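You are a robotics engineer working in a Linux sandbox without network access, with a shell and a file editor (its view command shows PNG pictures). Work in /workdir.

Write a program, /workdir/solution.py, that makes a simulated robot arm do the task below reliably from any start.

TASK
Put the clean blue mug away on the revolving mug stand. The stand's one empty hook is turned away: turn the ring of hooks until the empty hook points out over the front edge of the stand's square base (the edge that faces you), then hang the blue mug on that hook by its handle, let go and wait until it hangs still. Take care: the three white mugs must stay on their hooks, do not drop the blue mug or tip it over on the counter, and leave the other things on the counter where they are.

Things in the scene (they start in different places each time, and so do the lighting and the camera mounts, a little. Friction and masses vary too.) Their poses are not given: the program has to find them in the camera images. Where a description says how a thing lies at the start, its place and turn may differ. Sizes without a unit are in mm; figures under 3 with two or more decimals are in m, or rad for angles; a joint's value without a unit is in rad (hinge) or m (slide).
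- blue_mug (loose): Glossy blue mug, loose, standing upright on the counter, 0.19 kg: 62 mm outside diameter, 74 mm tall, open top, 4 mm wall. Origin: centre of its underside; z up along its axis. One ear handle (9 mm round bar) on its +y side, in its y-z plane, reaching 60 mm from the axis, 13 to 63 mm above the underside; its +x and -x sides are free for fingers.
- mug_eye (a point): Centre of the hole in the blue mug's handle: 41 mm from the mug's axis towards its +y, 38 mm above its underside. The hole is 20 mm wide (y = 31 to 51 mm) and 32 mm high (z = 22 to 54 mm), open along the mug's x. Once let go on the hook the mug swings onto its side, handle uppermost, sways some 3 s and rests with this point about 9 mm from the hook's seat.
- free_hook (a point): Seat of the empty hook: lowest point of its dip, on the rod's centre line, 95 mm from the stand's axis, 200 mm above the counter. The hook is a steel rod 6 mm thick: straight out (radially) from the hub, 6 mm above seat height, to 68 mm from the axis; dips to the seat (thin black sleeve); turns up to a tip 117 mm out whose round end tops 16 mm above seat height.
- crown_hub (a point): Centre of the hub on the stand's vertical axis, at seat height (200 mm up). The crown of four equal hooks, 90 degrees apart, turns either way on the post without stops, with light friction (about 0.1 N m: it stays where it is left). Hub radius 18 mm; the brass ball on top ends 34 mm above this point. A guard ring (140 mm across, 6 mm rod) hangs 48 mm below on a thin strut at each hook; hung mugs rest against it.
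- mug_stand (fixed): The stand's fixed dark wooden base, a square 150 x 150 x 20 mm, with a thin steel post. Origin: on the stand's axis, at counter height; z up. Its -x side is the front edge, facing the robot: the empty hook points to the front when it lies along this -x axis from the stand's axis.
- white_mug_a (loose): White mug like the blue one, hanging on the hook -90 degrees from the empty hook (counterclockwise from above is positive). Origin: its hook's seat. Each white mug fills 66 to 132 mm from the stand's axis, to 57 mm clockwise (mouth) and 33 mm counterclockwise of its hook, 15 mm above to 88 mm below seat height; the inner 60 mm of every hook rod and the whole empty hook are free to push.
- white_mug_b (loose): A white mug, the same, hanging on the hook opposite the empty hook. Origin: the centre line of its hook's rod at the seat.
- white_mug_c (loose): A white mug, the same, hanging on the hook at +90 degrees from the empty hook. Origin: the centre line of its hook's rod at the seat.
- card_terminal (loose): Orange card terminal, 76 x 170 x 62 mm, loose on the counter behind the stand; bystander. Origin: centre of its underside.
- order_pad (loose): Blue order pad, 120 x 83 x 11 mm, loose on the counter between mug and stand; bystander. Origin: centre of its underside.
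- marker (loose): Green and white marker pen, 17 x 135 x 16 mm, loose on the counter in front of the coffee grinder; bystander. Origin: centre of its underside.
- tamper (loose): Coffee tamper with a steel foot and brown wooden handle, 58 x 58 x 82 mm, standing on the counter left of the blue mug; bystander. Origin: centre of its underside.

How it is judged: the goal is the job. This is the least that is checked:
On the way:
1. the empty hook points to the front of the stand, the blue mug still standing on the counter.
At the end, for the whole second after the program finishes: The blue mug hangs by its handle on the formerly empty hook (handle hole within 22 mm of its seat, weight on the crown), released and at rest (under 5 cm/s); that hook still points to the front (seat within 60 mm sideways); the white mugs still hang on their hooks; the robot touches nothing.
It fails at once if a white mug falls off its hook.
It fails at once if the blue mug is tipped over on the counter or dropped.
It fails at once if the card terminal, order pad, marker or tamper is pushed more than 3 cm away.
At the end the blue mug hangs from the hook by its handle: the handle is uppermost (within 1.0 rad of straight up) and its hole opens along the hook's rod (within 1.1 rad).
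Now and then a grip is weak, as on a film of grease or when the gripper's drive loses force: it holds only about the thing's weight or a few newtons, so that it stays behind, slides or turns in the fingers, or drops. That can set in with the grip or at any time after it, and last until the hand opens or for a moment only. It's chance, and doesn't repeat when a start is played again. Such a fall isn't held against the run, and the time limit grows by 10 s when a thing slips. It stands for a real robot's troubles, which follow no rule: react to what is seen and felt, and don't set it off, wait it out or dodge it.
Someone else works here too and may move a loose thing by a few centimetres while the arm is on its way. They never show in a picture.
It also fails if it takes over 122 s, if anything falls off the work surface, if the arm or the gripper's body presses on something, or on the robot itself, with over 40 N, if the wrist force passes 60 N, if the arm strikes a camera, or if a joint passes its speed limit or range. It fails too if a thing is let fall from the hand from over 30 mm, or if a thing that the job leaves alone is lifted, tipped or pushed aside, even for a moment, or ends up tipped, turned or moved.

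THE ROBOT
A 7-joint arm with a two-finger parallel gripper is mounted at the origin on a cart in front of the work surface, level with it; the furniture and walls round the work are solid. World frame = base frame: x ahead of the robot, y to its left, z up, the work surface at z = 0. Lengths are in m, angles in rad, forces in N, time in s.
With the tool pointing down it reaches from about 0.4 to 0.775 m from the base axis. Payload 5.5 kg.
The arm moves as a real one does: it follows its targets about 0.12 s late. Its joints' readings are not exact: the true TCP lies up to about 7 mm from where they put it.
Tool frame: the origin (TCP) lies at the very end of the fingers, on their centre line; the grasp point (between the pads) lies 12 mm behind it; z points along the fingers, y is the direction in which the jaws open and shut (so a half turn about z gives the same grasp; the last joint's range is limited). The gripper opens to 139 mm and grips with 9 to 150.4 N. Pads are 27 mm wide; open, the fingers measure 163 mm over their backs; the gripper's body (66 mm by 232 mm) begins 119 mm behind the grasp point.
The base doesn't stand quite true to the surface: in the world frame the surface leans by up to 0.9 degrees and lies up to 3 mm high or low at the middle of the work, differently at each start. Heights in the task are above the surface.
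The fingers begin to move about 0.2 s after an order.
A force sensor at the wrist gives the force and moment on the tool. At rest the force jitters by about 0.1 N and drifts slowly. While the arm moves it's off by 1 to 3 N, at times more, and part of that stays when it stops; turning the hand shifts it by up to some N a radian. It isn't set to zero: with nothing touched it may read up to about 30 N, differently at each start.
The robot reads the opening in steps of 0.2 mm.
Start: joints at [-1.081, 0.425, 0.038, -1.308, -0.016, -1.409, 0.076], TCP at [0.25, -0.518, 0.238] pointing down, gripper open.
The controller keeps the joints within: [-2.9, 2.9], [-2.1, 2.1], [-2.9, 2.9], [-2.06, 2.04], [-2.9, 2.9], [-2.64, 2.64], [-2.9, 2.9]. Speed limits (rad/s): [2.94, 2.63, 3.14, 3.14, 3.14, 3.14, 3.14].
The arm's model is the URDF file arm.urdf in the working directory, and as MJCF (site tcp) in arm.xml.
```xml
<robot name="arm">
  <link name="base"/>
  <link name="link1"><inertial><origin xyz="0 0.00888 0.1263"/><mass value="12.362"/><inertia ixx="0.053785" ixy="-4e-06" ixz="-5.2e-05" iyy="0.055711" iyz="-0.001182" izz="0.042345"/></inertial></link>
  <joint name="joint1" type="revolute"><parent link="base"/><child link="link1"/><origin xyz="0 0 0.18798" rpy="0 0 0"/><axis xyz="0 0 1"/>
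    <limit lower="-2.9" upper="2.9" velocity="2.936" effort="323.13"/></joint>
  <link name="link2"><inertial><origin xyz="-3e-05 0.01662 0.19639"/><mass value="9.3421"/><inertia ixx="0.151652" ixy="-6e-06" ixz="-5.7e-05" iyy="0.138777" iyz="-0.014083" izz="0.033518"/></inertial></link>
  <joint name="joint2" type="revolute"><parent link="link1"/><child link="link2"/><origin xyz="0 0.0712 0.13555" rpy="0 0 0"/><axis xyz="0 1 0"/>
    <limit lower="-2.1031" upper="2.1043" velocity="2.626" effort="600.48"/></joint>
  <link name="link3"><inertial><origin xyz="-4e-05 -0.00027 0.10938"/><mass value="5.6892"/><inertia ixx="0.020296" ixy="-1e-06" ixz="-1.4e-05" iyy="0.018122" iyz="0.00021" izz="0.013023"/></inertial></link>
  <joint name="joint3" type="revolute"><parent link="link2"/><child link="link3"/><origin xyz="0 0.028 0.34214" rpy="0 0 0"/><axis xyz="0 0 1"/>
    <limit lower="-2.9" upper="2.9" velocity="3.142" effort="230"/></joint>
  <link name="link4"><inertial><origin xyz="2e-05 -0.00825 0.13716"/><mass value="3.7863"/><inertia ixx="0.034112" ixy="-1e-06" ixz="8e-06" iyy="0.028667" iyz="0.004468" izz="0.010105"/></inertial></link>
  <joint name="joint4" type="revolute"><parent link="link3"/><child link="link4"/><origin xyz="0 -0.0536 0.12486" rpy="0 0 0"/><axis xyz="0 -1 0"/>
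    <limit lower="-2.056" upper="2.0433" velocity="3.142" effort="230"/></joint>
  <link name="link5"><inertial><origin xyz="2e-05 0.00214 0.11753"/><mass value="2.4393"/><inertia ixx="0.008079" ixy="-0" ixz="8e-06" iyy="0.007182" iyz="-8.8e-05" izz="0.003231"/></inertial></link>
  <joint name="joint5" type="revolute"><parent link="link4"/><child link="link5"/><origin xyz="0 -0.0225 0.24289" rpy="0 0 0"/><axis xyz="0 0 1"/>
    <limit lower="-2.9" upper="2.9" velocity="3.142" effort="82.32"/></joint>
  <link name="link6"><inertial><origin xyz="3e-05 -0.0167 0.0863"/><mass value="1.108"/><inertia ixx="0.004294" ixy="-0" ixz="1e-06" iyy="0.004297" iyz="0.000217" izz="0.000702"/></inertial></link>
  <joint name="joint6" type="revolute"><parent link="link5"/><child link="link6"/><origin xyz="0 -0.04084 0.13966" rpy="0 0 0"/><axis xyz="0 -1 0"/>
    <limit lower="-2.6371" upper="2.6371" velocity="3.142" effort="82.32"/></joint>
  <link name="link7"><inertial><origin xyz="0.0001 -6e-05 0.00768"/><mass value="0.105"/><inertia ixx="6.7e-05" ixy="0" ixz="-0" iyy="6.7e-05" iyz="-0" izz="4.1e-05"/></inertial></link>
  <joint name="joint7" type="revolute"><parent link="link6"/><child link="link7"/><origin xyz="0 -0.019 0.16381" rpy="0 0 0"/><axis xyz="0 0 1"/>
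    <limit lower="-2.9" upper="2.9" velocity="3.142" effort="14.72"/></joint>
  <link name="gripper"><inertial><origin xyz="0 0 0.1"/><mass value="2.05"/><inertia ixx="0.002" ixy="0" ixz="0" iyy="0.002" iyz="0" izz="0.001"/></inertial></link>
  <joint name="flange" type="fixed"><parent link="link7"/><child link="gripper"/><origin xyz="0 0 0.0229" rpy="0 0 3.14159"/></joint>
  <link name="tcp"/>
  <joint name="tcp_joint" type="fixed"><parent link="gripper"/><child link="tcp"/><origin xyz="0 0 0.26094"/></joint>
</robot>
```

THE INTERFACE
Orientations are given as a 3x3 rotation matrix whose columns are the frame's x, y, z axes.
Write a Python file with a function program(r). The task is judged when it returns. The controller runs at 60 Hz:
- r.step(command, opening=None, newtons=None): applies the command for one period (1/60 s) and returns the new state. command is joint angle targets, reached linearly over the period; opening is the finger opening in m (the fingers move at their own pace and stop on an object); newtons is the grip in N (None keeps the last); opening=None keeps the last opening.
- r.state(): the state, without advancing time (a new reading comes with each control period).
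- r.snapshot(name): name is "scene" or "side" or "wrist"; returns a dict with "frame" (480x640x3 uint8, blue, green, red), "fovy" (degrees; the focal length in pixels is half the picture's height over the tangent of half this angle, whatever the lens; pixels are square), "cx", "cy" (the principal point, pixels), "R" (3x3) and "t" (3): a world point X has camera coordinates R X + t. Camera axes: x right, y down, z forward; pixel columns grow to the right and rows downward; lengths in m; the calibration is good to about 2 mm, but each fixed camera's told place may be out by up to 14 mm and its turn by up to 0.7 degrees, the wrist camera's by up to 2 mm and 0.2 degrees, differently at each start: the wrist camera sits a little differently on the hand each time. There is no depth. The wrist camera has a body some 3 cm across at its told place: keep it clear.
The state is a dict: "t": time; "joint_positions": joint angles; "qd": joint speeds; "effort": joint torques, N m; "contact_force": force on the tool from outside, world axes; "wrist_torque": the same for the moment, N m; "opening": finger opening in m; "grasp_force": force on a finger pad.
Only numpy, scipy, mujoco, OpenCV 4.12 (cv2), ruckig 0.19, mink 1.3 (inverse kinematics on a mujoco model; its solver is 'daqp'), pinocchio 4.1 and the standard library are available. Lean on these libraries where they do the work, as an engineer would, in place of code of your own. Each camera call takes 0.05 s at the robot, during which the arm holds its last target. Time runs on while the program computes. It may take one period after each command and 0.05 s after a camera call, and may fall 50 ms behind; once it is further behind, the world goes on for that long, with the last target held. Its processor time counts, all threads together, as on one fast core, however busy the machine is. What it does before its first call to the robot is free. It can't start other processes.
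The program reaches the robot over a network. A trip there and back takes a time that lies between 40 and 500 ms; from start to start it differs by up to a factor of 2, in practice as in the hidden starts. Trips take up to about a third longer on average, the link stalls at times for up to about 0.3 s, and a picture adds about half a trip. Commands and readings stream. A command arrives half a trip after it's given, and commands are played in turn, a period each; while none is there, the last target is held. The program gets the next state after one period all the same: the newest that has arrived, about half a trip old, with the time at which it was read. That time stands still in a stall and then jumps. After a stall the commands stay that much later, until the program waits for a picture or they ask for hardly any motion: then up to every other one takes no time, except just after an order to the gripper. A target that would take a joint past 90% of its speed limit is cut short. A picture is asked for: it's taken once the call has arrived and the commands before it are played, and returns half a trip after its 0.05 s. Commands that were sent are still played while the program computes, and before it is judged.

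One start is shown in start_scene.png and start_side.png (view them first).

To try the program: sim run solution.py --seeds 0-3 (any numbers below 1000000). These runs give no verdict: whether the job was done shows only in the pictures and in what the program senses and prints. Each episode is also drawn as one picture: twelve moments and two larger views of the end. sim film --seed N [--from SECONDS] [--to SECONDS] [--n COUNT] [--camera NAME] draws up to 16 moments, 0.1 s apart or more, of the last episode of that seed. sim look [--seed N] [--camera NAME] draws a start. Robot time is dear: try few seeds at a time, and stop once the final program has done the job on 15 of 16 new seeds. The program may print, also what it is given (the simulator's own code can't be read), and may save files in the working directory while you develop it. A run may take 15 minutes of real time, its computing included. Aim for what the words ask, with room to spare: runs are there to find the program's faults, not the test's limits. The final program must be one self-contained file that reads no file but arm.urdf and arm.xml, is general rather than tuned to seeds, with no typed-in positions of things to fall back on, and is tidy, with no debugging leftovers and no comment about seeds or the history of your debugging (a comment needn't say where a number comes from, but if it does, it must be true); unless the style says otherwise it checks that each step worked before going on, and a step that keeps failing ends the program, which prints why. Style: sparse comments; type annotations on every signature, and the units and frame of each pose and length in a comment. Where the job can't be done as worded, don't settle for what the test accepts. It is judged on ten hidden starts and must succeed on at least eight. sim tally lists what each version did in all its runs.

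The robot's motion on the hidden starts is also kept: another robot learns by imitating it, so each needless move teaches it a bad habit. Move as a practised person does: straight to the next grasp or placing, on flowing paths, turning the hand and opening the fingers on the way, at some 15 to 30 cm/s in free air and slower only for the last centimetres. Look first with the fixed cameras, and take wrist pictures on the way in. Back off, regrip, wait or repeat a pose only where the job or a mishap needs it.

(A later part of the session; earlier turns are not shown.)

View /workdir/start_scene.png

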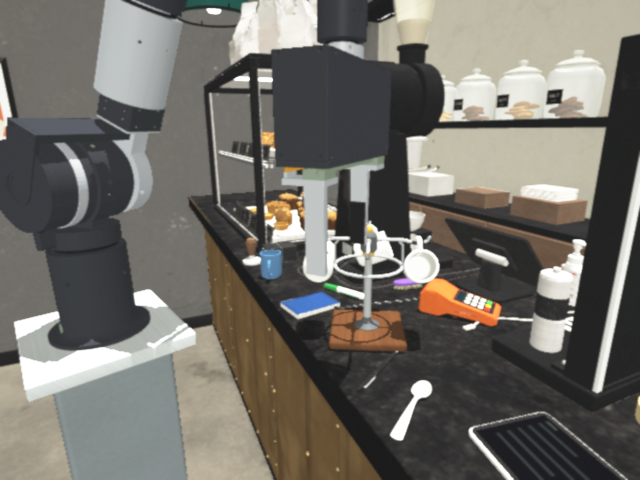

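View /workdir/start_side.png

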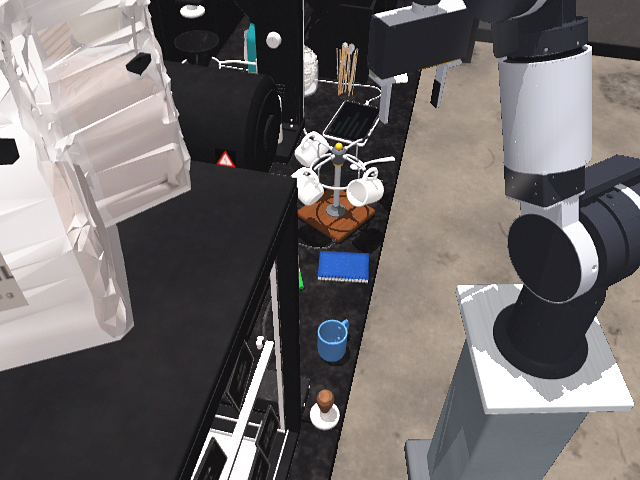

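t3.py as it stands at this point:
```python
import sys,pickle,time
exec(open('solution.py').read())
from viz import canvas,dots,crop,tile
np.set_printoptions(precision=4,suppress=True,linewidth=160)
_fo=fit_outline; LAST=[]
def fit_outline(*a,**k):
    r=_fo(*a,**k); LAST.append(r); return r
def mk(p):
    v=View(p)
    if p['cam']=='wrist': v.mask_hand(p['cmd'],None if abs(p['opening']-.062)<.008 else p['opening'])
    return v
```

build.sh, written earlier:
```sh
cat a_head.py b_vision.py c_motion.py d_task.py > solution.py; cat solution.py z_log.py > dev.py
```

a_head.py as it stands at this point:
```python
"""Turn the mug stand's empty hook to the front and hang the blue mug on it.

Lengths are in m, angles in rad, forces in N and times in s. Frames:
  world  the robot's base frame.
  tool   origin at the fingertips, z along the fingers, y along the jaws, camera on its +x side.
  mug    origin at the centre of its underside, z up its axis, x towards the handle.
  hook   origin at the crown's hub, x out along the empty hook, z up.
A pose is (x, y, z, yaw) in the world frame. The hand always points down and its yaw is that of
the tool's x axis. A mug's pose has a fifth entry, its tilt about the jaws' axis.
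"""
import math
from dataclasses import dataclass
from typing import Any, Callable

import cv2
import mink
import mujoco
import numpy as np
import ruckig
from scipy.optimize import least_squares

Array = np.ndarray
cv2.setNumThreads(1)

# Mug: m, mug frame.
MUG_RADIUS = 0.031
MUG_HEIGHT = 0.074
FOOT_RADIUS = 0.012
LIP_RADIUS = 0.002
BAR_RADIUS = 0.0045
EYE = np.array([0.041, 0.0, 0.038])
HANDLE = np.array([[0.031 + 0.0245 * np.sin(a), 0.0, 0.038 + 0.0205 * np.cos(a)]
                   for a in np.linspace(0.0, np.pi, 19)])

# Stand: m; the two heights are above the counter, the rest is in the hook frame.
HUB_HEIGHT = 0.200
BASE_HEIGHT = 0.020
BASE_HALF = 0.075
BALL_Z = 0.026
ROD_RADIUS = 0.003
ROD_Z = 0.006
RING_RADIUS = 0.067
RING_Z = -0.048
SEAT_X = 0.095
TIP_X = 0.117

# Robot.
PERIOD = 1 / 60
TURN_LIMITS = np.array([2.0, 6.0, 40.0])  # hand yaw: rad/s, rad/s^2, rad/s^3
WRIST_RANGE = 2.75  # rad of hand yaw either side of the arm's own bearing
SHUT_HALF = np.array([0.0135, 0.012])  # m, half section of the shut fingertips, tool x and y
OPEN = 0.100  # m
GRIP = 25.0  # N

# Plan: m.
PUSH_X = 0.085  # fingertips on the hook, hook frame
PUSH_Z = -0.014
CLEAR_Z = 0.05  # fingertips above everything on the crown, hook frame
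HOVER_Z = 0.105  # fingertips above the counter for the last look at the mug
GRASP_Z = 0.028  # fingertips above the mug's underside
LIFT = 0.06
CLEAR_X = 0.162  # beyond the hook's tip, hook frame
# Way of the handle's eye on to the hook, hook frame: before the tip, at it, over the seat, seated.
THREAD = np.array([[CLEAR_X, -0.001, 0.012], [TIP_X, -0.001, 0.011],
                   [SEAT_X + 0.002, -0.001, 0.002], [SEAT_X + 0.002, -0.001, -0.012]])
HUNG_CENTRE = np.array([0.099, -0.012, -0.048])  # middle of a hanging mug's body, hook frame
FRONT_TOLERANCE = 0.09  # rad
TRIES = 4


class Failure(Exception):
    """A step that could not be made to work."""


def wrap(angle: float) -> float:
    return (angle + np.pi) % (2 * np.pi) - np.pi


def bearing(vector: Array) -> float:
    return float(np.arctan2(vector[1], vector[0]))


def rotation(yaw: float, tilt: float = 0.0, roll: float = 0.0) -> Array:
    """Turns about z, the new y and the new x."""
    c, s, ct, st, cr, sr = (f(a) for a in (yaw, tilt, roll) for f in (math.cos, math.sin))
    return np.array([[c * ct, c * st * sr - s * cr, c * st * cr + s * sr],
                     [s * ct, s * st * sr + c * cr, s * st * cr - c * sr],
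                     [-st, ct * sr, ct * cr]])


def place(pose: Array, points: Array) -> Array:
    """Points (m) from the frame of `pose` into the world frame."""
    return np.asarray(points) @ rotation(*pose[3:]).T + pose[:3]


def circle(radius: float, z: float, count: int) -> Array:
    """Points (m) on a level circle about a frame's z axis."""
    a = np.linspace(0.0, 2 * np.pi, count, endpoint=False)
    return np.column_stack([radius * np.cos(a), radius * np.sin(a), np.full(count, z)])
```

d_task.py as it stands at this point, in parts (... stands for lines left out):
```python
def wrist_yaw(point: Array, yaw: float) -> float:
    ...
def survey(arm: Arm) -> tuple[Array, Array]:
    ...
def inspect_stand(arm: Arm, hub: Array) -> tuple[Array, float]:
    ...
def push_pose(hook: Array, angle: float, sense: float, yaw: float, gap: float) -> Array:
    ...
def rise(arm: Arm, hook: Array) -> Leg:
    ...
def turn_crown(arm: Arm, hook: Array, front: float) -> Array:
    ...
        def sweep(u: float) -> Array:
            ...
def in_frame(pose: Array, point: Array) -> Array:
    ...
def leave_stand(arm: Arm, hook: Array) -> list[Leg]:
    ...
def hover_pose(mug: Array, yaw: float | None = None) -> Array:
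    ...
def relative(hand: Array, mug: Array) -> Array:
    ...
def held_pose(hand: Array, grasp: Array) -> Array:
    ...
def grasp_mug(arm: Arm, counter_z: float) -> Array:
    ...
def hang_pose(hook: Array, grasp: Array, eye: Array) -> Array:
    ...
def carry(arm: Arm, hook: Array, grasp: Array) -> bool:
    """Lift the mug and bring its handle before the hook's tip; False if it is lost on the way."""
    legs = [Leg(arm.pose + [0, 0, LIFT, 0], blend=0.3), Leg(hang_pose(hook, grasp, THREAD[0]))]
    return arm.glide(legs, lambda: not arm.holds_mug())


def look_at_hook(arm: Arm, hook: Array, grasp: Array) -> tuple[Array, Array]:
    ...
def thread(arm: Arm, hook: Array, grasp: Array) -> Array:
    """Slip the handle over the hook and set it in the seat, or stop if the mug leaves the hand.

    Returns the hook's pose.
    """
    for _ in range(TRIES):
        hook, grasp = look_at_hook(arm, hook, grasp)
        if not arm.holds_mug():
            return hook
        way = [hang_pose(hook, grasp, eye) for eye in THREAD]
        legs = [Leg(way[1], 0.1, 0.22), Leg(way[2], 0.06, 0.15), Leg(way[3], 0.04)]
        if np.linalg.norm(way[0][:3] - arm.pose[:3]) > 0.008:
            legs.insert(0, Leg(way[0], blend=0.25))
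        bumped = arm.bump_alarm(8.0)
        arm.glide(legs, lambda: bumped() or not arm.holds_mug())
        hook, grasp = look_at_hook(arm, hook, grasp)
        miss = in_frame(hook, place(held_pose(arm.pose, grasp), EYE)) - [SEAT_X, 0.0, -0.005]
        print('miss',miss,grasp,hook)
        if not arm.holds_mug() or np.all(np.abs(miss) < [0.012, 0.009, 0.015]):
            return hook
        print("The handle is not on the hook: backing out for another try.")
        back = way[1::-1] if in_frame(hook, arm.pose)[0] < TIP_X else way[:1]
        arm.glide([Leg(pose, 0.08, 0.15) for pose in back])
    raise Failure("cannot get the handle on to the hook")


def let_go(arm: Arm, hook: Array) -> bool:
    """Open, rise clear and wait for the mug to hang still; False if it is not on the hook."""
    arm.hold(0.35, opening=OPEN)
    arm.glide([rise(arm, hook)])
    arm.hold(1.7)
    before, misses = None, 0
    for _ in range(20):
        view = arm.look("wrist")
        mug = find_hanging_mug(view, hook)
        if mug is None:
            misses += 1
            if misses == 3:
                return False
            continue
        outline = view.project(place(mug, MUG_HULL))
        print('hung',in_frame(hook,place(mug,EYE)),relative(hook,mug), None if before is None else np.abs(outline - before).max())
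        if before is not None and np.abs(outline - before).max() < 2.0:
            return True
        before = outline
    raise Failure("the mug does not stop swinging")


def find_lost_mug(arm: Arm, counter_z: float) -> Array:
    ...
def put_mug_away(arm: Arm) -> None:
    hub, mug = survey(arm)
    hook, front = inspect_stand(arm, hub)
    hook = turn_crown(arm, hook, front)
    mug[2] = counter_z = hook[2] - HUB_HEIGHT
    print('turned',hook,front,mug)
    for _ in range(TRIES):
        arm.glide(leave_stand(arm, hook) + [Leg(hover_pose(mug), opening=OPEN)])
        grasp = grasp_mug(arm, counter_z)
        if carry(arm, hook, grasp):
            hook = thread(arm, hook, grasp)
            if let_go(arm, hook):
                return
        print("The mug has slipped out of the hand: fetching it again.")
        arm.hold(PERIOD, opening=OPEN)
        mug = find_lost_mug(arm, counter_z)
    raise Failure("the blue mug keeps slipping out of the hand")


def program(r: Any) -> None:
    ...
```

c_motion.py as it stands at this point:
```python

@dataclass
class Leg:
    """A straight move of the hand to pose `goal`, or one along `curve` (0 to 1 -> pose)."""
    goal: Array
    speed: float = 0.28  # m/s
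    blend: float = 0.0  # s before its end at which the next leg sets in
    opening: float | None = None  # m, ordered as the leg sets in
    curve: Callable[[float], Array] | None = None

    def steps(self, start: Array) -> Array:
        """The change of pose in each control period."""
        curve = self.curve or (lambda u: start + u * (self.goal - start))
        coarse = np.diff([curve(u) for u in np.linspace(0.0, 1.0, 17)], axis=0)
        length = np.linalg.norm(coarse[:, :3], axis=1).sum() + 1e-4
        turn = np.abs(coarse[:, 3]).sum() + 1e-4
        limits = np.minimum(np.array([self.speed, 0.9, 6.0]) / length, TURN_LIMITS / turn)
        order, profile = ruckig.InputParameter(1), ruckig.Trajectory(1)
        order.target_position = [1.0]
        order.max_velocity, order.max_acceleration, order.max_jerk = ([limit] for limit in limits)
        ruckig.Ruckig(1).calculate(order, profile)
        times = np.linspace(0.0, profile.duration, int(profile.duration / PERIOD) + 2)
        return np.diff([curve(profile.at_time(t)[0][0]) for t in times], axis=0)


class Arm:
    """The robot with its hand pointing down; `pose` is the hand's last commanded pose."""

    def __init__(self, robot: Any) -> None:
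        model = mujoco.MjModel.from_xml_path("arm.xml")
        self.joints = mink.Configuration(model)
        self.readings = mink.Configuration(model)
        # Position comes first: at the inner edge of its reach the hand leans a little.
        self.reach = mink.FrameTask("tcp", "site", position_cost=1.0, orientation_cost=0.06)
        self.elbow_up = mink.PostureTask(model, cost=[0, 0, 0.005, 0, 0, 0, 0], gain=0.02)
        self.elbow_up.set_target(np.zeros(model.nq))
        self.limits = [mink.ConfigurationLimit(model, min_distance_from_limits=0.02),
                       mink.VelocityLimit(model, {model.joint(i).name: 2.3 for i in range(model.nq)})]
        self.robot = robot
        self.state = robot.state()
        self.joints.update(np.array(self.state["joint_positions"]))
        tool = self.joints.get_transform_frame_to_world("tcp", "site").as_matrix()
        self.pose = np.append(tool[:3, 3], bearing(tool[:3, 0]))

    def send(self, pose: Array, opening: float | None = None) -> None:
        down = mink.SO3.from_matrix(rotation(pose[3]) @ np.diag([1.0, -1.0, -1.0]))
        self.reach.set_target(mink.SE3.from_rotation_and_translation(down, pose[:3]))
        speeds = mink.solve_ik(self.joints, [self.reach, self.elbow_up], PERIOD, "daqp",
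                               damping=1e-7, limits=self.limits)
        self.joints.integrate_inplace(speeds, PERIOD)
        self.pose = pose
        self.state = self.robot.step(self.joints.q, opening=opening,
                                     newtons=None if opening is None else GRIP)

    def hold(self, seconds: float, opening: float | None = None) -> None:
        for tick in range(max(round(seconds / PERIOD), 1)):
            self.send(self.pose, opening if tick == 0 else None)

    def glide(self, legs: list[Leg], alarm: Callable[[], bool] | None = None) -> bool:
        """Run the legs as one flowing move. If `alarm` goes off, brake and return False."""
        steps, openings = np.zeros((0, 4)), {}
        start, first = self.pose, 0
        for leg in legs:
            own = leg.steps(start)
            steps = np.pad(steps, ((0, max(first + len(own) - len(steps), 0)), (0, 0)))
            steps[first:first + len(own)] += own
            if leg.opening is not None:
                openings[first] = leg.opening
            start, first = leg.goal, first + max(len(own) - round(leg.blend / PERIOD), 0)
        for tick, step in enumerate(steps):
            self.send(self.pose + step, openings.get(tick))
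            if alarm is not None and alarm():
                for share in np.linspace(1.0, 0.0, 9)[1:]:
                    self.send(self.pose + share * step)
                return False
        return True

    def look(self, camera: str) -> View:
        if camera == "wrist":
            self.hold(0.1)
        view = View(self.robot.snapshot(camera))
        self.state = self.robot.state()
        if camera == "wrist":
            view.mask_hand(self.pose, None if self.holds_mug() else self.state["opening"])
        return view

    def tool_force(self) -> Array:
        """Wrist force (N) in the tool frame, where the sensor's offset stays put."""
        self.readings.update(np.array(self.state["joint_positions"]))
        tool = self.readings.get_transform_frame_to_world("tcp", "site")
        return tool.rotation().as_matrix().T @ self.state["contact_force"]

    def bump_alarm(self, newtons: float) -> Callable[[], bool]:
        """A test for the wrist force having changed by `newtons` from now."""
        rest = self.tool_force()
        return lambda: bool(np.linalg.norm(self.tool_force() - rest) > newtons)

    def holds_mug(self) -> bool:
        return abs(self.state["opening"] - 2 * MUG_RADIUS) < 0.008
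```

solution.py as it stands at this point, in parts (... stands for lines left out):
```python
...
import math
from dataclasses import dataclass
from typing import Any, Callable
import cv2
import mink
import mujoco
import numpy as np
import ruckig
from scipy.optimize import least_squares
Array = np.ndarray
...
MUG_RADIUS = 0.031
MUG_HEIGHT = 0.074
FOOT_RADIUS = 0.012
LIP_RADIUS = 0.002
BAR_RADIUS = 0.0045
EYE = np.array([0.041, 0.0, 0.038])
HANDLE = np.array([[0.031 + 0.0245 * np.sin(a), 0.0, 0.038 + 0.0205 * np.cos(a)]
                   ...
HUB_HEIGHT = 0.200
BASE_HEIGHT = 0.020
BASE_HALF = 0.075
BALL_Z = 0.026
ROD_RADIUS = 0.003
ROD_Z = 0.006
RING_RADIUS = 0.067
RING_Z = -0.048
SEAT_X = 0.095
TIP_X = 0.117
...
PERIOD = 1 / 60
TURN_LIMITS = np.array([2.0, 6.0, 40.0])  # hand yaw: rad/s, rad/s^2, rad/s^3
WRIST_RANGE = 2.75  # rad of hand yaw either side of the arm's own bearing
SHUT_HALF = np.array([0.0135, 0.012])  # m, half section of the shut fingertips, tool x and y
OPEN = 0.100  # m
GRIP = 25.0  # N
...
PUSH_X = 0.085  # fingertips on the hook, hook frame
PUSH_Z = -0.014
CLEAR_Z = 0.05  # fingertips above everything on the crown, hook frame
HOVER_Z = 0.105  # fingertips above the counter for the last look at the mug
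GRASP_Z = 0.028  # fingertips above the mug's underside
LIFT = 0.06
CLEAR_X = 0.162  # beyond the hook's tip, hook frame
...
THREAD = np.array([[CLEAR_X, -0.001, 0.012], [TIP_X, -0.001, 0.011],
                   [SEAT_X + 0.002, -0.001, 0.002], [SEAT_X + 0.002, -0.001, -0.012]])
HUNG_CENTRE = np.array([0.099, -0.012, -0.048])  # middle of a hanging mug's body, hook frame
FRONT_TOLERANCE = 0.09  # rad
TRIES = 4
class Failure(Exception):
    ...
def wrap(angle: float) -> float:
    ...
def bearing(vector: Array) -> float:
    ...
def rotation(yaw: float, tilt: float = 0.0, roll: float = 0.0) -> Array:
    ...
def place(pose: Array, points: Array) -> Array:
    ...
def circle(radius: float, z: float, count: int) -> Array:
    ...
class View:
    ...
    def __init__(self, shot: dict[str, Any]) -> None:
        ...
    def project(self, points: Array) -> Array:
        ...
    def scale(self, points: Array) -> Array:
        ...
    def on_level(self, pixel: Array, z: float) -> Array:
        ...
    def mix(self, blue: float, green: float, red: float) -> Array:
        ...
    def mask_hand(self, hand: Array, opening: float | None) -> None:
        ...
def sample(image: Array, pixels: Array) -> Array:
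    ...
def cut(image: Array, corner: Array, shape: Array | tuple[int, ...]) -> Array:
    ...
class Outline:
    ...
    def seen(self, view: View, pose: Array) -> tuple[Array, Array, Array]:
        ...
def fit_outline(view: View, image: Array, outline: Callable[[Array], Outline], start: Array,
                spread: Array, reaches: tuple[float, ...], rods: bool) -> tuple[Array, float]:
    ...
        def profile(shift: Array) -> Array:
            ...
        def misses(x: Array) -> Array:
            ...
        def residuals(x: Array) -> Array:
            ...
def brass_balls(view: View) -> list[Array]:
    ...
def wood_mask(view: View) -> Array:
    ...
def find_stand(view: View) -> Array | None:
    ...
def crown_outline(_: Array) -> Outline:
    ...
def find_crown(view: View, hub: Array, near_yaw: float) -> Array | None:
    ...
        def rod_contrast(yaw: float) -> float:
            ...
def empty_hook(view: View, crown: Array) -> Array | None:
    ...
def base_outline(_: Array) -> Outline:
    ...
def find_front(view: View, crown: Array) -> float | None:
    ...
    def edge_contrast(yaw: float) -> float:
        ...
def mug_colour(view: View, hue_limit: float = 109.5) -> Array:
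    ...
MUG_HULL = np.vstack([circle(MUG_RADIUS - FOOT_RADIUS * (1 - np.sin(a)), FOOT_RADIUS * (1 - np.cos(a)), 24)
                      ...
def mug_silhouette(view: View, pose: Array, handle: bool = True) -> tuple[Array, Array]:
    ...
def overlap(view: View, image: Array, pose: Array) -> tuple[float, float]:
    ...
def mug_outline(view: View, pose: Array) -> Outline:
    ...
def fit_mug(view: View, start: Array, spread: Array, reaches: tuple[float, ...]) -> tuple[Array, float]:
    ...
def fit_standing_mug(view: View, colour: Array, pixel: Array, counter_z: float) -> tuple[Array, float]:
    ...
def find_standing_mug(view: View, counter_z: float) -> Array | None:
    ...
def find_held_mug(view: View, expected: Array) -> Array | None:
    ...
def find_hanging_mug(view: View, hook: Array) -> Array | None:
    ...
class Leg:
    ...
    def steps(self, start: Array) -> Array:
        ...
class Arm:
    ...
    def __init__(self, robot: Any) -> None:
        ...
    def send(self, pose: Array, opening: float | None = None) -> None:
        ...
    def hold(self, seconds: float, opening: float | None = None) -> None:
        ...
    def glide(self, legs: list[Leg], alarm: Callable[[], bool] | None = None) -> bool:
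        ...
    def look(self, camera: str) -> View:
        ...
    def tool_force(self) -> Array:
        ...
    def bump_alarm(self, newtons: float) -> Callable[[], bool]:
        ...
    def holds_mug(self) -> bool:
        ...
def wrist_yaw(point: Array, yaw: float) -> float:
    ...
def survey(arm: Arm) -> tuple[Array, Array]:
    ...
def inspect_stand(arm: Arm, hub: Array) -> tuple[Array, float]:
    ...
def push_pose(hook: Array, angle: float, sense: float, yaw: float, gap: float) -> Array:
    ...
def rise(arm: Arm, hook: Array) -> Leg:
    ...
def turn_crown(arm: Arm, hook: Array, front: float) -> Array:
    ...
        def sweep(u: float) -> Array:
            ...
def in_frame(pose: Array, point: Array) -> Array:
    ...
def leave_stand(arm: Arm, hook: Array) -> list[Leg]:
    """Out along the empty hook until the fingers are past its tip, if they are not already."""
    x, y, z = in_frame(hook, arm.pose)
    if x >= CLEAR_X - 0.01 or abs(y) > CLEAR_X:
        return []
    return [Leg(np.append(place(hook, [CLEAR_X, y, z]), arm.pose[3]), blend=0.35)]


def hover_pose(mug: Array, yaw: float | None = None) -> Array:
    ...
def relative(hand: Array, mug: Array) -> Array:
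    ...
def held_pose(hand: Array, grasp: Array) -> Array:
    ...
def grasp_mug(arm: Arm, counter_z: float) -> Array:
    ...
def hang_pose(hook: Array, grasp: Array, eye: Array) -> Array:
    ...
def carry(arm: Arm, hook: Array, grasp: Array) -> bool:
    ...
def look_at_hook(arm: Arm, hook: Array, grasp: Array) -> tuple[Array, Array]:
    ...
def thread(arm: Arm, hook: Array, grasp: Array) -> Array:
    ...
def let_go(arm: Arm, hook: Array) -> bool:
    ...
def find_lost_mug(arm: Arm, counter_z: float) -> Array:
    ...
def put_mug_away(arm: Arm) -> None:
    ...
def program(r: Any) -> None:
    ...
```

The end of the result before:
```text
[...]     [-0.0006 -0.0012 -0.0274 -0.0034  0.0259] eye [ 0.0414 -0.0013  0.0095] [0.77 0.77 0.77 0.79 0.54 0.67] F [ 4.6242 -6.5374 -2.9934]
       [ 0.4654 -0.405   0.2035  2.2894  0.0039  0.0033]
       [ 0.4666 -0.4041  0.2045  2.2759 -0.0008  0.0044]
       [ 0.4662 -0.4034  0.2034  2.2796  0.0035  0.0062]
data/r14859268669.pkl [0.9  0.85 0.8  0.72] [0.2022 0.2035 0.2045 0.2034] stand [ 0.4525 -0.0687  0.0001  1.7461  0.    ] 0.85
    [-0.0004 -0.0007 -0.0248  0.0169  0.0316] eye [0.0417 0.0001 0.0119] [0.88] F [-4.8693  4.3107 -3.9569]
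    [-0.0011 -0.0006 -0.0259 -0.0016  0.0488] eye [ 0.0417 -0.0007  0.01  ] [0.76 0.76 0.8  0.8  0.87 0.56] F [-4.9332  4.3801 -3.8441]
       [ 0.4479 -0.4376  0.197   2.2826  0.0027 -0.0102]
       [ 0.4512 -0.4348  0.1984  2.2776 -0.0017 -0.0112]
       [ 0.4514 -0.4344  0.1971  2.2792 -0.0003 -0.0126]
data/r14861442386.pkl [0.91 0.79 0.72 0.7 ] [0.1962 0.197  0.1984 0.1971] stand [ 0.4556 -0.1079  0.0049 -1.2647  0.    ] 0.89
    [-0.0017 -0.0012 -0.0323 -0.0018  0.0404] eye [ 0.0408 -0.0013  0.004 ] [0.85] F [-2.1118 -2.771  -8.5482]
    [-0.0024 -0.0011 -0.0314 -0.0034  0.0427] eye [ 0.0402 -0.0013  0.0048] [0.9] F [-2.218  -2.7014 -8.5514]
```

```bash
cd /workdir; sed -i 's/-0.001, -0.012\]/-0.001, -0.015]/' a_head.py; sed -i 's/\[SEAT_X, 0.0, -0.005\]/[SEAT_X, 0.0, -0.007]/; s/max() < 2.0/max() < 3.0/; s/arm.hold(1.7)/arm.hold(2.0)/' d_task.py; sed -i "s/print('miss',miss,grasp,hook)/print('miss',miss,grasp,hook,arm.tool_force()-f0)/; s/^        bumped = .*/&; f0=arm.tool_force()/" d_task.py; sh build.sh; sim run dev.py --seeds 6-11
```

```text
seed 6: ran (22.9 s, 0.2 s of it while the program computed)
  peaks (forces smoothed over 0.04 s; joint_speed as a share of its limit): {'wrist_N': 7.23, 'joint_speed': 0.55}
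  printed:
    turned [ 0.447  -0.4169  0.2049  2.3525] 2.355228920184534 [ 0.4425 -0.0583  0.0049  1.5437  0.    ]
    miss [ 0.0014  0.0004 -0.0071] [ 0.0012 -0.0009 -0.0233  0.0019  0.0156] [ 0.4481 -0.4141  0.2052  2.3413] [ 1.4392  0.4433 -9.5643]
    hung [ 0.1031 -0.011  -0.0227] [ 0.0981  0.0306 -0.0596  1.691  -1.6732] None
    hung [ 0.1013 -0.0047 -0.0054] [ 0.1003  0.032  -0.0475  1.5987 -1.5395] 8.815224824040143
    hung [ 0.104  -0.0176 -0.0299] [ 0.0996  0.0275 -0.0627  1.6674 -1.7676] 12.079649805185596
    hung [ 0.1041 -0.018  -0.0313] [ 0.0991  0.0274 -0.0636  1.6793 -1.7797] 0.9207631979902544
    The blue mug hangs still on the front hook.
    data/r15004984135.pkl [0.3, 2.2, 5.2, 7.8, 13.0, 15.5, 19.4, 20.0, 20.7, 21.4]
    {0: [0.98, 0.98], 1: [0.89, 0.66], 2: [0.85], 3: [0.88, 0.88], 4: [0.81, 0.77, 0.77, 0.76, 0.77, 0.63, 0.74], 5: [0.76, 0.76, 0.76, 0.78, 0.84, 0.67, 0.76], 6: [0.62, 0.68, 0.68], 7: [0.66, 0.71, 0.69], 8: [0.58, 0.62, 0.7], 9: [0.69, 0.57, 0.73]}
seed 7: ran (21.27 s, 0.13 s of it while the program computed)
  peaks (forces smoothed over 0.04 s; joint_speed as a share of its limit): {'wrist_N': 4.42, 'joint_speed': 0.53}
  printed:
    turned [ 0.4474 -0.3845  0.1999  2.3221] 2.3131895027002516 [ 0.4556 -0.015  -0.0001  0.9683 -0.    ]
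    miss [ 0.0016 -0.0014 -0.0072] [-0.0011 -0.0005 -0.03    0.0047  0.0248] [ 0.4494 -0.3831  0.1999  2.321 ] [ 0.5683 -0.2331 -0.9365]
    hung [ 0.0998 -0.0176 -0.0204] [ 0.1038  0.0283 -0.0521  1.4853 -1.7917] None
    hung [ 0.0988 -0.0214 -0.0299] [ 0.1046  0.0259 -0.0591  1.4481 -1.8458] 4.026683090230904
    hung [ 0.0992 -0.0205 -0.0247] [ 0.1041  0.0268 -0.0541  1.4675 -1.8398] 1.534072032356903
    The blue mug hangs still on the front hook.
    data/r15004167485.pkl [0.4, 2.0, 5.5, 8.0, 12.8, 14.9, 18.6, 19.2, 19.8]
    {0: [0.87, 0.87], 1: [0.8, 0.57], 2: [0.78], 3: [0.96, 0.97], 4: [0.82, 0.89], 5: [0.67, 0.82, 0.82, 0.8, 0.82, 0.84, 0.81], 6: [0.59, 0.62, 0.28], 7: [0.58, 0.58, 0.32], 8: [0.62, 0.66, 0.43]}
seed 8: ran (25.1 s, 0.39 s of it while the program computed)
  peaks (forces smoothed over 0.04 s; joint_speed as a share of its limit): {'wrist_N': 4.11, 'joint_speed': 0.49}; upsets: ['blue_mug was moved 16 mm at 7.2 s']
  printed:
    turned [ 0.4361 -0.3765  0.2018  2.4886] 2.4809005249608895 [ 0.4523 -0.052   0.0018  0.2301 -0.    ]
    miss [ 0.0015 -0.0009 -0.0049] [-0.0024 -0.0002 -0.0272  0.0055  0.034 ] [ 0.4382 -0.3752  0.2018  2.4815] [-0.3343  0.5492 -0.0241]
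    hung [ 0.0997 -0.0138 -0.0314] [ 0.1044  0.0292 -0.0668  1.462  -1.7075] None
    The mug has slipped out of the hand: fetching it again.
    Stopped: the blue mug has slipped and is not standing on the counter.
    data/r15016158553.pkl [0.5, 2.2, 5.3, 8.0, 13.0, 15.3, 19.2, 19.9, 20.5, 21.3, 22.1, 22.8, 23.4]
    {0: [0.98, 0.97], 1: [0.86, 0.76], 2: [0.82], 3: [0.95, 0.94], 4: [0.79, 0.89], 5: [0.65, 0.75, 0.75, 0.78, 0.68, 0.81, 0.79], 6: [0.63, 0.62, 0.35], 7: [0.68, 0.66, 0.37], 8: [0.62, 0.61, 0.36], 9: [0.62, 0.58, 0.43], 10: [0.36, 0.33, 0.39, 0.38, 0.39, 0.36, 0.35, 0.36], 11: [0.34, 0.43, 0.34, 0.43], 12: [0.29, 0.29, 0.29, 0.31, 0.29, 0.29, 0.29, 0.29, 0.32, 0.44, 0.42, 0.42]}
seed 9: ran (23.63 s, 0.23 s of it while the program computed)
  peaks (forces smoothed over 0.04 s; joint_speed as a share of its limit): {'wrist_N': 7.78, 'joint_speed': 0.55}; upsets: ['blue_mug was moved 22 mm at 8.2 s']
  printed:
    turned [ 0.4838 -0.4353  0.2028  2.4929] 2.4766625925086383 [ 0.4576 -0.0072  0.0028  2.0395  0.    ]
    miss [ 0.0015 -0.0004 -0.0065] [ 0.0002 -0.0016 -0.0264  0.0006  0.0064] [ 0.4838 -0.4323  0.2029  2.4928] [ 1.1737  1.9312 -9.5146]
    hung [ 0.1008 -0.0039 -0.0064] [ 0.1033  0.0325 -0.0488  1.5026 -1.5343] None
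    hung [ 0.1003 -0.0021 -0.0077] [ 0.1014  0.0327 -0.0514  1.5394 -1.4953] 2.4058696114016698
    The blue mug hangs still on the front hook.
    data/r15015208903.pkl [0.5, 2.4, 6.3, 9.2, 15.0, 17.4, 21.3, 22.0]
    {0: [0.85, 0.87], 1: [0.9, 0.65], 2: [0.85], 3: [0.86, 0.86], 4: [0.82, 0.83, 0.81, 0.83, 0.66, 0.68, 0.81], 5: [0.76, 0.72, 0.72, 0.77, 0.75, 0.69, 0.72], 6: [0.72, 0.73, 0.38], 7: [0.68, 0.71, 0.45]}
seed 10: ran (22.81 s, 0.2 s of it while the program computed)
  peaks (forces smoothed over 0.04 s; joint_speed as a share of its limit): {'wrist_N': 13.0, 'joint_speed': 0.73}
  printed:
    turned [ 0.4649 -0.4236  0.2003  2.3163] 2.289724733803972 [ 0.4894  0.0612  0.0003 -2.845  -0.    ]
    miss [ 0.0005  0.0014 -0.0068] [ 0.0018  0.001  -0.0246 -0.1875  0.0131] [ 0.4685 -0.4232  0.2006  2.2772] [  0.7146   1.6495 -15.1495]
    hung [ 0.0992 -0.0053 -0.0024] [ 0.0985  0.0315 -0.0445  1.5889 -1.5399] None
    hung [ 0.1016 -0.0059 -0.0039] [ 0.1041  0.0315 -0.0455  1.5061 -1.5574] 6.656041076074473
    hung [ 0.1037 -0.018  -0.0289] [ 0.1     0.0274 -0.0613  1.6531 -1.7763] 11.543671905101377
    hung [ 0.0998 -0.0051 -0.0036] [ 0.0991  0.0315 -0.0459  1.5894 -1.5356] 12.059706657523662
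    hung [ 0.1001 -0.0051 -0.0041] [ 0.0996  0.0316 -0.0462  1.5837 -1.5401] 0.600116477766278
    The blue mug hangs still on the front hook.
    data/r15036173471.pkl [0.3, 2.0, 5.5, 8.6, 13.1, 15.4, 19.1, 19.7, 20.3, 20.8, 21.3]
    {0: [0.94, 0.96], 1: [0.78, 0.65], 2: [0.77], 3: [0.84, 0.82], 4: [0.73, 0.65, 0.65, 0.65, 0.67, 0.68, 0.74], 5: [0.68, 0.8, 0.8, 0.81, 0.87, 0.8, 0.67], 6: [0.63, 0.73, 0.56], 7: [0.61, 0.6, 0.53], 8: [0.7, 0.66, 0.71], 9: [0.61, 0.67, 0.6], 10: [0.68, 0.69, 0.44]}
seed 11: ran (21.24 s, 0.16 s of it while the program computed)
  peaks (forces smoothed over 0.04 s; joint_speed as a share of its limit): {'wrist_N': 5.1, 'joint_speed': 0.38}
  printed:
    turned [ 0.4494 -0.4321  0.1987  2.2597] 2.2536834654661293 [ 0.4668  0.0154 -0.0013 -0.9185 -0.    ]
    miss [ 0.0018 -0.0032 -0.0083] [-0.0013 -0.0019 -0.0309  0.0031 -0.0094] [ 0.4527 -0.4286  0.1983  2.1266] [ 2.0099  0.2435 -3.4733]
    hung [ 0.1009 -0.0049 -0.0079] [ 0.1008  0.0314 -0.0504  1.5741 -1.5307] None
    hung [ 0.0991 -0.0046 -0.0027] [ 0.098   0.0319 -0.045   1.6009 -1.5353] 3.321277502410453
    hung [ 0.1003 -0.005  -0.0044] [ 0.1004  0.0314 -0.0468  1.5685 -1.5309] 2.8249999685424427
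    The blue mug hangs still on the front hook.
    data/r15039721353.pkl [0.3, 2.0, 4.8, 7.7, 12.2, 14.7, 18.5, 19.2, 19.8]
    {0: [0.98, 0.93], 1: [0.92, 0.64], 2: [0.82], 3: [0.91, 0.89], 4: [0.72, 0.84, 0.84, 0.79, 0.82, 0.68, 0.78], 5: [0.71, 0.75, 0.74, 0.75, 0.75, 0.63, 0.67], 6: [0.68, 0.65, 0.67], 7: [0.6, 0.61, 0.51], 8: [0.66, 0.75, 0.67]}
seed 6 drawn, picture: /workdir/pics/film_15_6.png
seed 7 drawn, picture: /workdir/pics/film_15_7.png
seed 8 drawn, picture: /workdir/pics/film_15_8.png
seed 9 drawn, picture: /workdir/pics/film_15_9.png
seed 10 drawn, picture: /workdir/pics/film_15_10.png
seed 11 drawn, picture: /workdir/pics/film_15_11.png
6 run
```

```bash
cd /workdir; cat > t7.py <<'E'
from t3 import *
ims=[]
for f in sys.argv[1:]:
    L=pickle.load(open(f'data/{f}.pkl','rb'));V=L['views']
    hub=find_stand(mk(V[0]));v=mk(V[1]);c=find_crown(v,hub,0);fr=find_front(v,c)
    for i in (4,5,6,7):
        v=mk(V[i]);im=canvas(v);h=find_crown(v,c[:3],fr);print(f,i,h);dots(im,v,crown_outline(h),h)
        if i<6: m=find_held_mug(v,held_pose(V[i]['cmd'],np.array([0,0,-.028,0,0])));print('  ',in_frame(h,place(m,EYE)))
        else: m=find_hanging_mug(v,h)
        if m is not None: dots(im,v,mug_outline(v,m),m,(0,255,0),edge=True)
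        ims.append(im[300:660,380:860])
    print(np.array([s['contact_force'] for q,o,s in L['steps'][V[4]['n']:V[5]['n']+12:8]]).T.round(1))
cv2.imwrite('m.png',tile(ims,4))
E
python t7.py r15016158553 r15036173471 r15039721353 r15004984135
```

View /workdir/m.png

```text
r15016158553 4 [ 0.4383 -0.3761  0.2031  2.4773]
   [0.1633 0.0015 0.0083]
r15016158553 5 [ 0.4382 -0.3752  0.2016  2.4814]
   [ 0.0966 -0.0001 -0.0133]
r15016158553 6 [ 0.4383 -0.3753  0.2015  2.4665]
r15016158553 7 [ 0.4383 -0.3753  0.2014  2.4668]
[[-2.2 -2.3 -2.5 -2.6 -2.3 -3.7 -3.8 -2.6 -2.5 -2.8 -2.8 -2.3 -2.4 -2.6]
 [ 5.9  6.2  6.1  6.1  5.7  7.2  7.1  6.4  7.   5.4  6.5  6.5  6.1  6.4]
 [ 2.2  2.1  2.2  2.2  2.   1.7  2.5  1.7  2.8  2.2  2.7  2.4  1.5  2.3]]
r15036173471 4 [ 0.469  -0.4238  0.2016  2.3035]
   [0.1544 0.0036 0.0109]
r15036173471 5 [ 0.4686 -0.4232  0.2006  2.2772]
   [ 0.0892  0.     -0.0124]
r15036173471 6 [ 0.4688 -0.4234  0.2003  2.2555]
r15036173471 7 [ 0.4689 -0.4233  0.2003  2.2577]
[[ 2.9  3.1  3.2  2.5  2.2  2.2  3.   3.8  3.5  2.8  3.5  2.9  3.5  1. ]
 [ 9.7  9.5  9.6  9.9 10.  10.2  9.1  8.7  9.5  9.7  9.7  9.4  9.2 10.5]
 [ 2.2  2.3  2.2  2.3  1.5  2.4  1.6  1.9  2.8  2.   1.6  1.2  2.5 17.4]]
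r15039721353 4 [ 0.4527 -0.429   0.1995  2.1256]
   [0.1613 0.0259 0.0101]
r15039721353 5 [ 0.4527 -0.4285  0.1983  2.1267]
   [ 0.0968 -0.003  -0.0156]
r15039721353 6 [ 0.4531 -0.4282  0.1982  2.1076]
r15039721353 7 [ 0.4531 -0.4282  0.1983  2.1077]
[[-5.2 -5.2 -5.  -5.2 -6.2 -5.9 -4.3 -5.6 -5.5 -4.3 -5.7 -5.4 -5.4 -4.6 -5.4 -6.1]
 [ 4.4  4.2  4.   4.3  3.7  4.1  4.5  5.6  4.4  4.   3.7  4.1  4.6  4.2  4.3  4.5]
 [-4.2 -4.3 -4.2 -4.  -4.6 -3.9 -3.5 -3.9 -3.8 -4.6 -3.5 -3.8 -3.9 -4.2 -3.8  0.3]]
r15004984135 4 [ 0.4485 -0.4147  0.2063  2.3511]
   [0.1621 0.0033 0.0147]
r15004984135 5 [ 0.4481 -0.4141  0.2052  2.3418]
   [ 0.0965  0.0002 -0.014 ]
r15004984135 6 [ 0.4485 -0.4143  0.2048  2.3232]
r15004984135 7 [ 0.4485 -0.4143  0.2049  2.3235]
[[ 0.8  0.4  0.2  0.4 -0.3  0.2  0.2 -0.4  0.7 -0.1  0.6  1.   1.  -0.8]
 [ 1.3  1.6  1.4  1.7  1.6  1.5  1.5  1.4  1.   1.1  1.7  1.4  1.4  1. ]
 [-1.5 -1.4 -1.2 -1.4 -1.4 -0.1 -2.6 -0.8 -1.4 -1.  -1.  -0.8 -0.8  8. ]]
```

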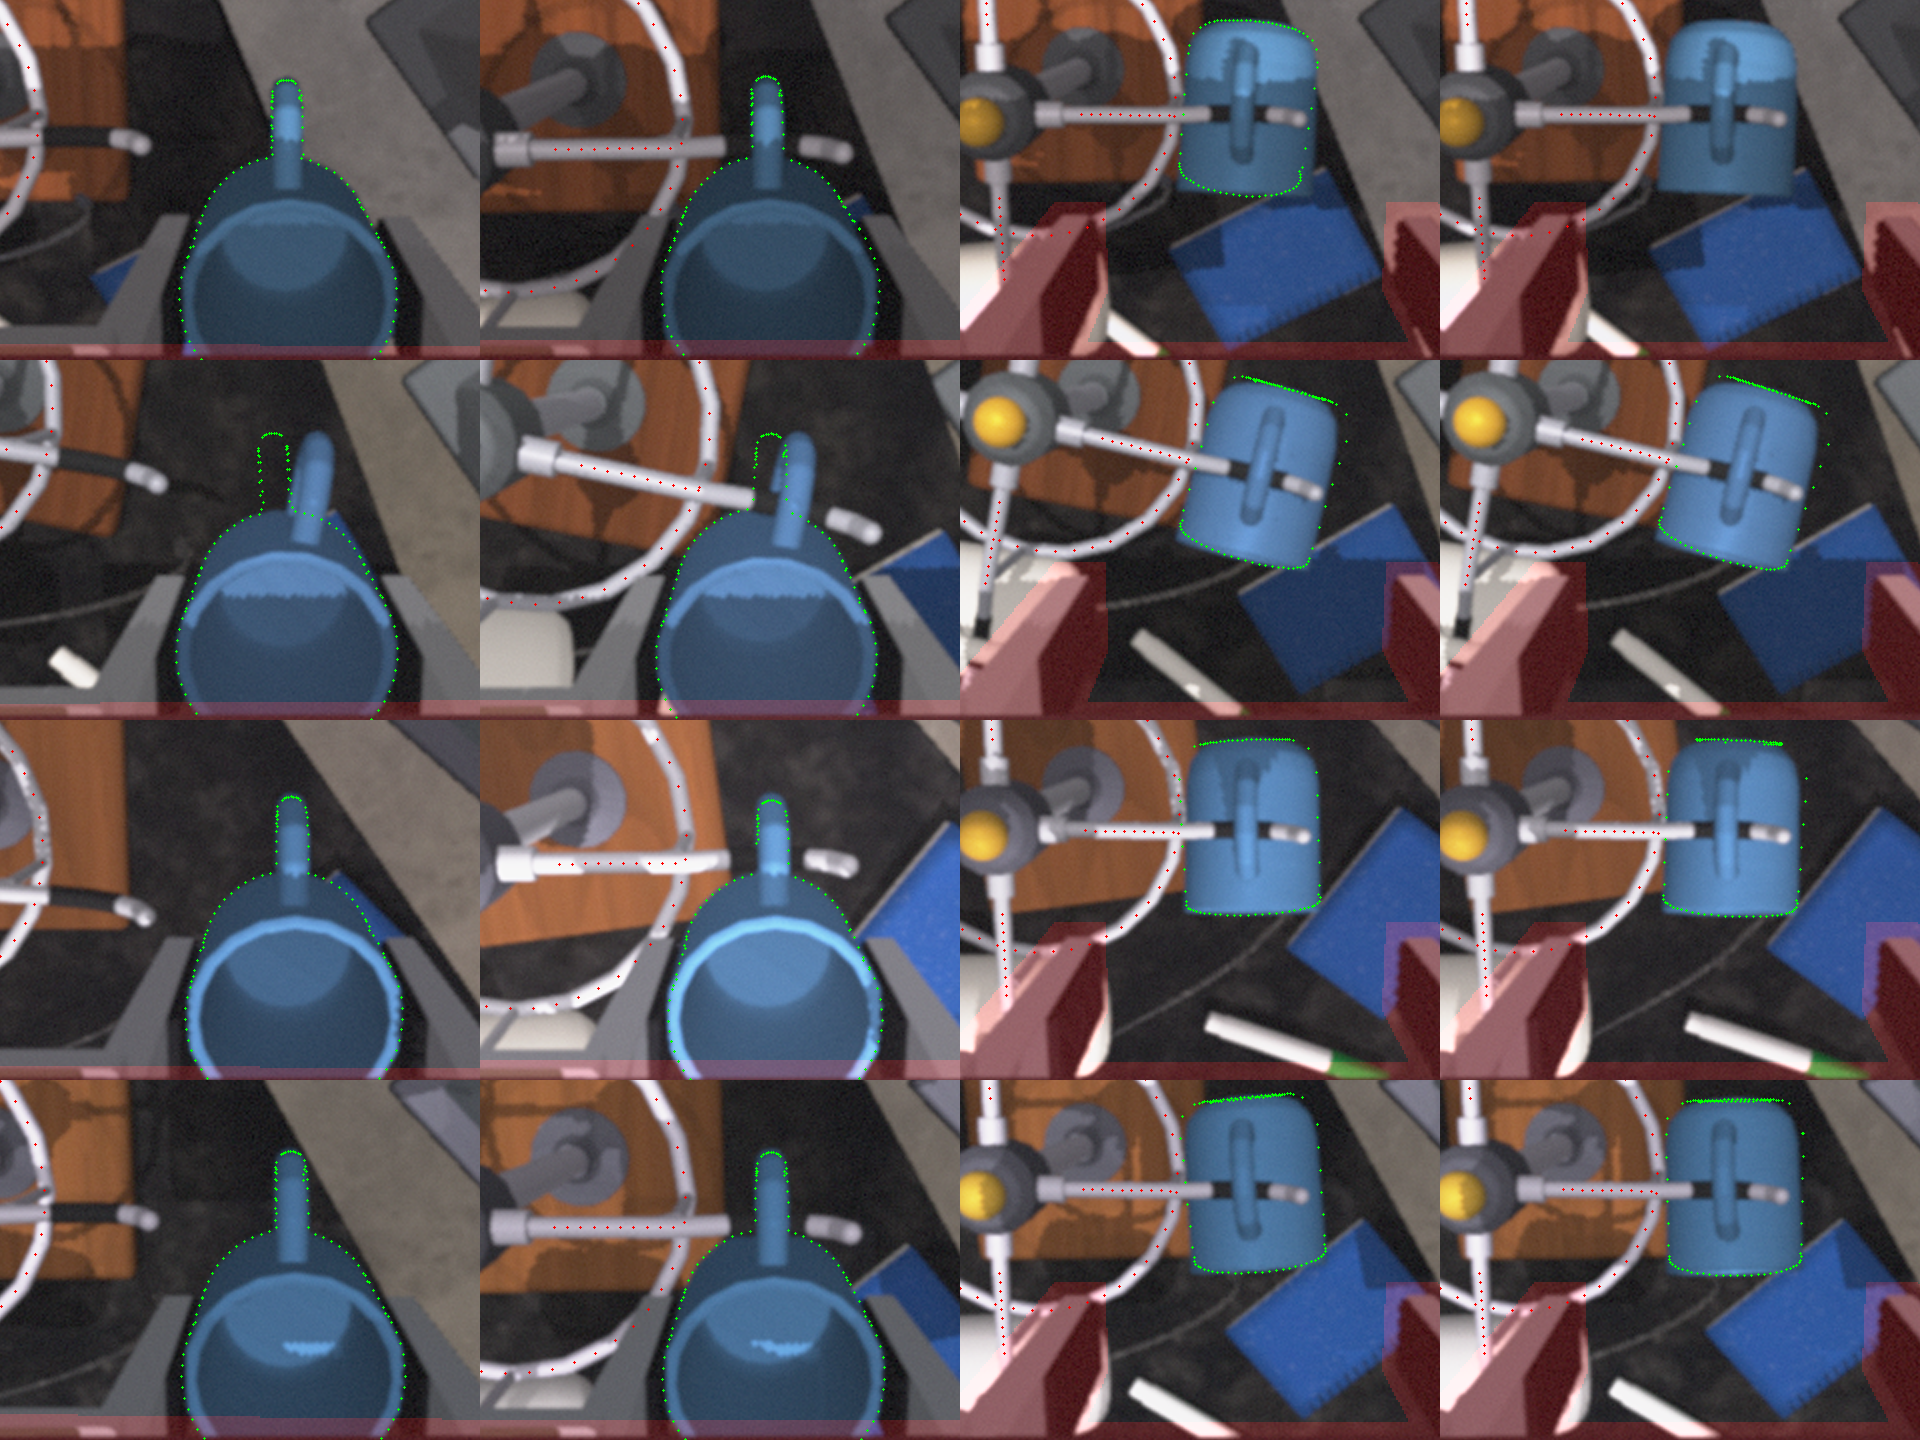

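```bash
cd /workdir; cat > clear.py <<'E'
import sys
exec(open('solution.py').read())
np.set_printoptions(precision=3,suppress=True,linewidth=160)
class Fake:
    def __init__(s): s.q=np.array([-1.081,0.425,0.038,-1.308,-0.016,-1.409,0.076]); s.o=.139; s.log=[]; s.ord=[]
    def state(s): return dict(joint_positions=s.q,opening=s.o,contact_force=np.zeros(3),grasp_force=0)
    def step(s,q,opening=None,newtons=None):
        if opening is not None: s.ord.append((len(s.log)+5,opening))
        g=[o for n,o in s.ord if n<=len(s.log)]
        if g: s.o+=np.clip(g[-1]-s.o,-.0037,.0037)
        v=np.abs(q-s.q).max()*60; s.q=np.array(q); s.log.append((s.arm.pose.copy(),s.o,v,s.arm.joints.get_transform_frame_to_world('tcp','site').translation())); return s.state()
def boxd(p,lo,hi): return np.linalg.norm(np.maximum(np.maximum(lo-p,p-hi),0),axis=-1)
rod=np.array([[x,0,np.interp(x,[.085,.095,.105,.117],[.006,0,.002,.013])] for x in np.linspace(.02,.117,30)])
ax=np.array([np.cos(-.244),np.sin(-.244),0]);hc=np.array([.553,-.084,.49]);la=np.cross([0,0,1],ax)
head=np.array([hc+ax*d+r*(np.cos(a)*la+np.sin(a)*np.array([0,0,1])) for d,r in((0,0),(0,.04),(0,.075),(.02,.097),(.05,.097)) for a in np.linspace(0,6.28,30)])
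g=np.array([[x,y,z] for x in np.linspace(-.057,.033,6) for y in np.linspace(-.132,-.066,5) for z in(-.08,-.04,-.015)]+[[x,-.095,.015] for x in(-.02,0,.02)])
whites=np.vstack([g@rotation(k*np.pi/2).T for k in (0,2,3)])
rng=np.random.default_rng(0);res=[]
for it in range(150):
    r=Fake();arm=Arm(r);r.arm=arm
    hook=np.array([rng.uniform(.415,.49),rng.uniform(-.445,-.37),.2,rng.uniform(2.2,2.6)]);mug=np.array([rng.uniform(.41,.485),rng.uniform(-.12,.07),0,rng.uniform(-np.pi,np.pi),0])
    yaw=rng.uniform(-.3,0);arm.glide([Leg(push_pose(hook,hook[3],-1,yaw,0),opening=0.)]);arm.hold(1);r.log.clear();r.ord=[(0,0.)]
    arm.glide(leave_stand(arm,hook)+[Leg(hover_pose(mug),opening=OPEN)])
    def chk(L,held=None):
        d=[9,9,9]
        for p,o,v,_ in L:
            for k,P in enumerate((rod,whites)):
                q=(place(hook,P)-p[:3])@rotation(p[3]);
                if held is not None:
                    m=held_pose(p,held);w=(place(hook,P)-m[:3])@rotation(m[3]);d[k]=min(d[k],np.linalg.norm(w[:,None]-HANDLE,axis=2).min()-.0075,np.hypot(np.maximum(np.hypot(w[:,0],w[:,1])-.031,0),np.maximum(np.abs(w[:,2]-.037)-.037,0)).min()-.003)
                q[:,1]=np.abs(q[:,1]);d[k]=min(d[k],boxd(q,np.array([-.0135,o/2,0]),np.array([.0135,o/2+.012,.13])).min()-.003)
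            q=(head-p[:3])@rotation(p[3]);d[2]=min(d[2],boxd(q,np.array([-.033,-.116,.13]),np.array([.033,.116,.25])).min(),np.linalg.norm(q-[.084,0,.241],axis=1).min()-.02)
        return d
    n0=next(i for i,l in enumerate(r.log) if in_frame(hook,l[0])[0]>.125)
    a=chk(r.log[n0:]);n1=len(r.log);arm.glide([Leg(arm.pose+[0,0,GRASP_Z-HOVER_Z,0])]);gr=relative(arm.pose,mug);r.o=.062;r.ord=[];n=len(r.log)
    carry(arm,hook,gr);b=chk(r.log[n:],gr)
    res.append(a+b+[-max(l[2] for l in r.log),-max(np.linalg.norm(l[0][:3]-l[3]) for l in r.log),-n1/60,-(len(r.log)-n)/60])
res=np.array(res);print('exit rod,white,head | carry rod,white,head | -qd, -ikerr, -t, -t');print(np.percentile(res,[0,5,50],axis=0))
E
python clear.py
python - <<'E'
s=open('/workdir/d_task.py').read()
s=s.replace("[CLEAR_X, y, z]), arm.pose[3]), blend=0.35)]","[CLEAR_X, 1.4 * y, max(z, 0.025)]), arm.pose[3]), blend=0.3)]")
open('/workdir/d_task.py','w').write(s)
E
sh build.sh; python clear.py
```

```text
exit rod,white,head | carry rod,white,head | -qd, -ikerr, -t, -t
[[-0.003  0.057  0.018  0.014  0.062  0.002 -2.3   -0.    -2.533 -3.617]
 [ 0.     0.064  0.023  0.022  0.073  0.016 -2.3   -0.    -2.4   -3.402]
 [ 0.003  0.064  0.043  0.026  0.085  0.039 -1.75  -0.    -2.15  -2.133]]
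exit rod,white,head | carry rod,white,head | -qd, -ikerr, -t, -t
[[-0.003  0.057  0.01   0.014  0.062  0.002 -2.3   -0.    -2.683 -3.617]
 [-0.001  0.065  0.017  0.022  0.073  0.016 -2.3   -0.    -2.535 -3.402]
 [ 0.006  0.065  0.039  0.026  0.085  0.039 -1.743 -0.    -2.283 -2.133]]
```

```bash
cd /workdir; python - <<'E'
s=open('clear.py').read()
s=s.replace("n0=next(i for i,l in enumerate(r.log) if in_frame(hook,l[0])[0]>.125)","n0=int(np.argmax([in_frame(hook,l[0])[1] for l in r.log]))+5")
s=s.replace("[Leg(hover_pose(mug),opening=OPEN)]","[Leg(hover_pose(mug),opening=OPEN,sag=SAG)]")
open('clear.py','w').write(s)
s=open('c_motion.py').read()
s=s.replace("    curve: Callable[[float], Array] | None = None\n","    sag: float = 0.0  # m below the straight line half way\n    curve: Callable[[float], Array] | None = None\n")
s=s.replace("curve = self.curve or (lambda u: start + u * (self.goal - start))","dip = np.array([0.0, 0.0, 4 * self.sag, 0.0])\n        curve = self.curve or (lambda u: start + u * (self.goal - start) - u * (1 - u) * dip)")
s=s.replace("{model.joint(i).name: 2.3 for i in range(model.nq)})]","{f\"joint{i}\": top for i, top in enumerate(JOINT_SPEEDS, 1)})]")
open('c_motion.py','w').write(s)
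s=open('a_head.py').read()
s=s.replace("TURN_LIMITS =","JOINT_SPEEDS = (2.0, 2.0, 2.0, 2.0, 2.0, 2.0, 2.65)  # rad/s\nTURN_LIMITS =").replace("LIFT = 0.06\n","LIFT = 0.06\nSAG = 0.028  # between stand and mug the hand keeps low, under what overhangs the counter\n")
s=s.replace("GRIP = 25.0","GRIP = 20.0").replace("-0.001, -0.015]","-0.001, -0.014]")
open('a_head.py','w').write(s)
s=open('d_task.py').read()
s=s.replace("Leg(hang_pose(hook, grasp, THREAD[0]))]","Leg(hang_pose(hook, grasp, THREAD[0]), sag=SAG)]").replace("[Leg(hover_pose(mug), opening=OPEN)]","[Leg(hover_pose(mug), opening=OPEN, sag=SAG)]")
s=s.replace("1.4 * y, max(z, 0.025)]","1.5 * y, max(z, 0.015)]")
open('d_task.py','w').write(s)
E
sh build.sh; python clear.py
```

```text
exit rod,white,head | carry rod,white,head | -qd, -ikerr, -t, -t
[[-0.003  0.057  0.028  0.014  0.063  0.021 -2.574 -0.    -2.667 -3.617]
 [-0.001  0.071  0.035  0.024  0.073  0.032 -2.489 -0.    -2.535 -3.402]
 [ 0.022  0.086  0.049  0.026  0.085  0.055 -1.743 -0.    -2.283 -2.15 ]]
```

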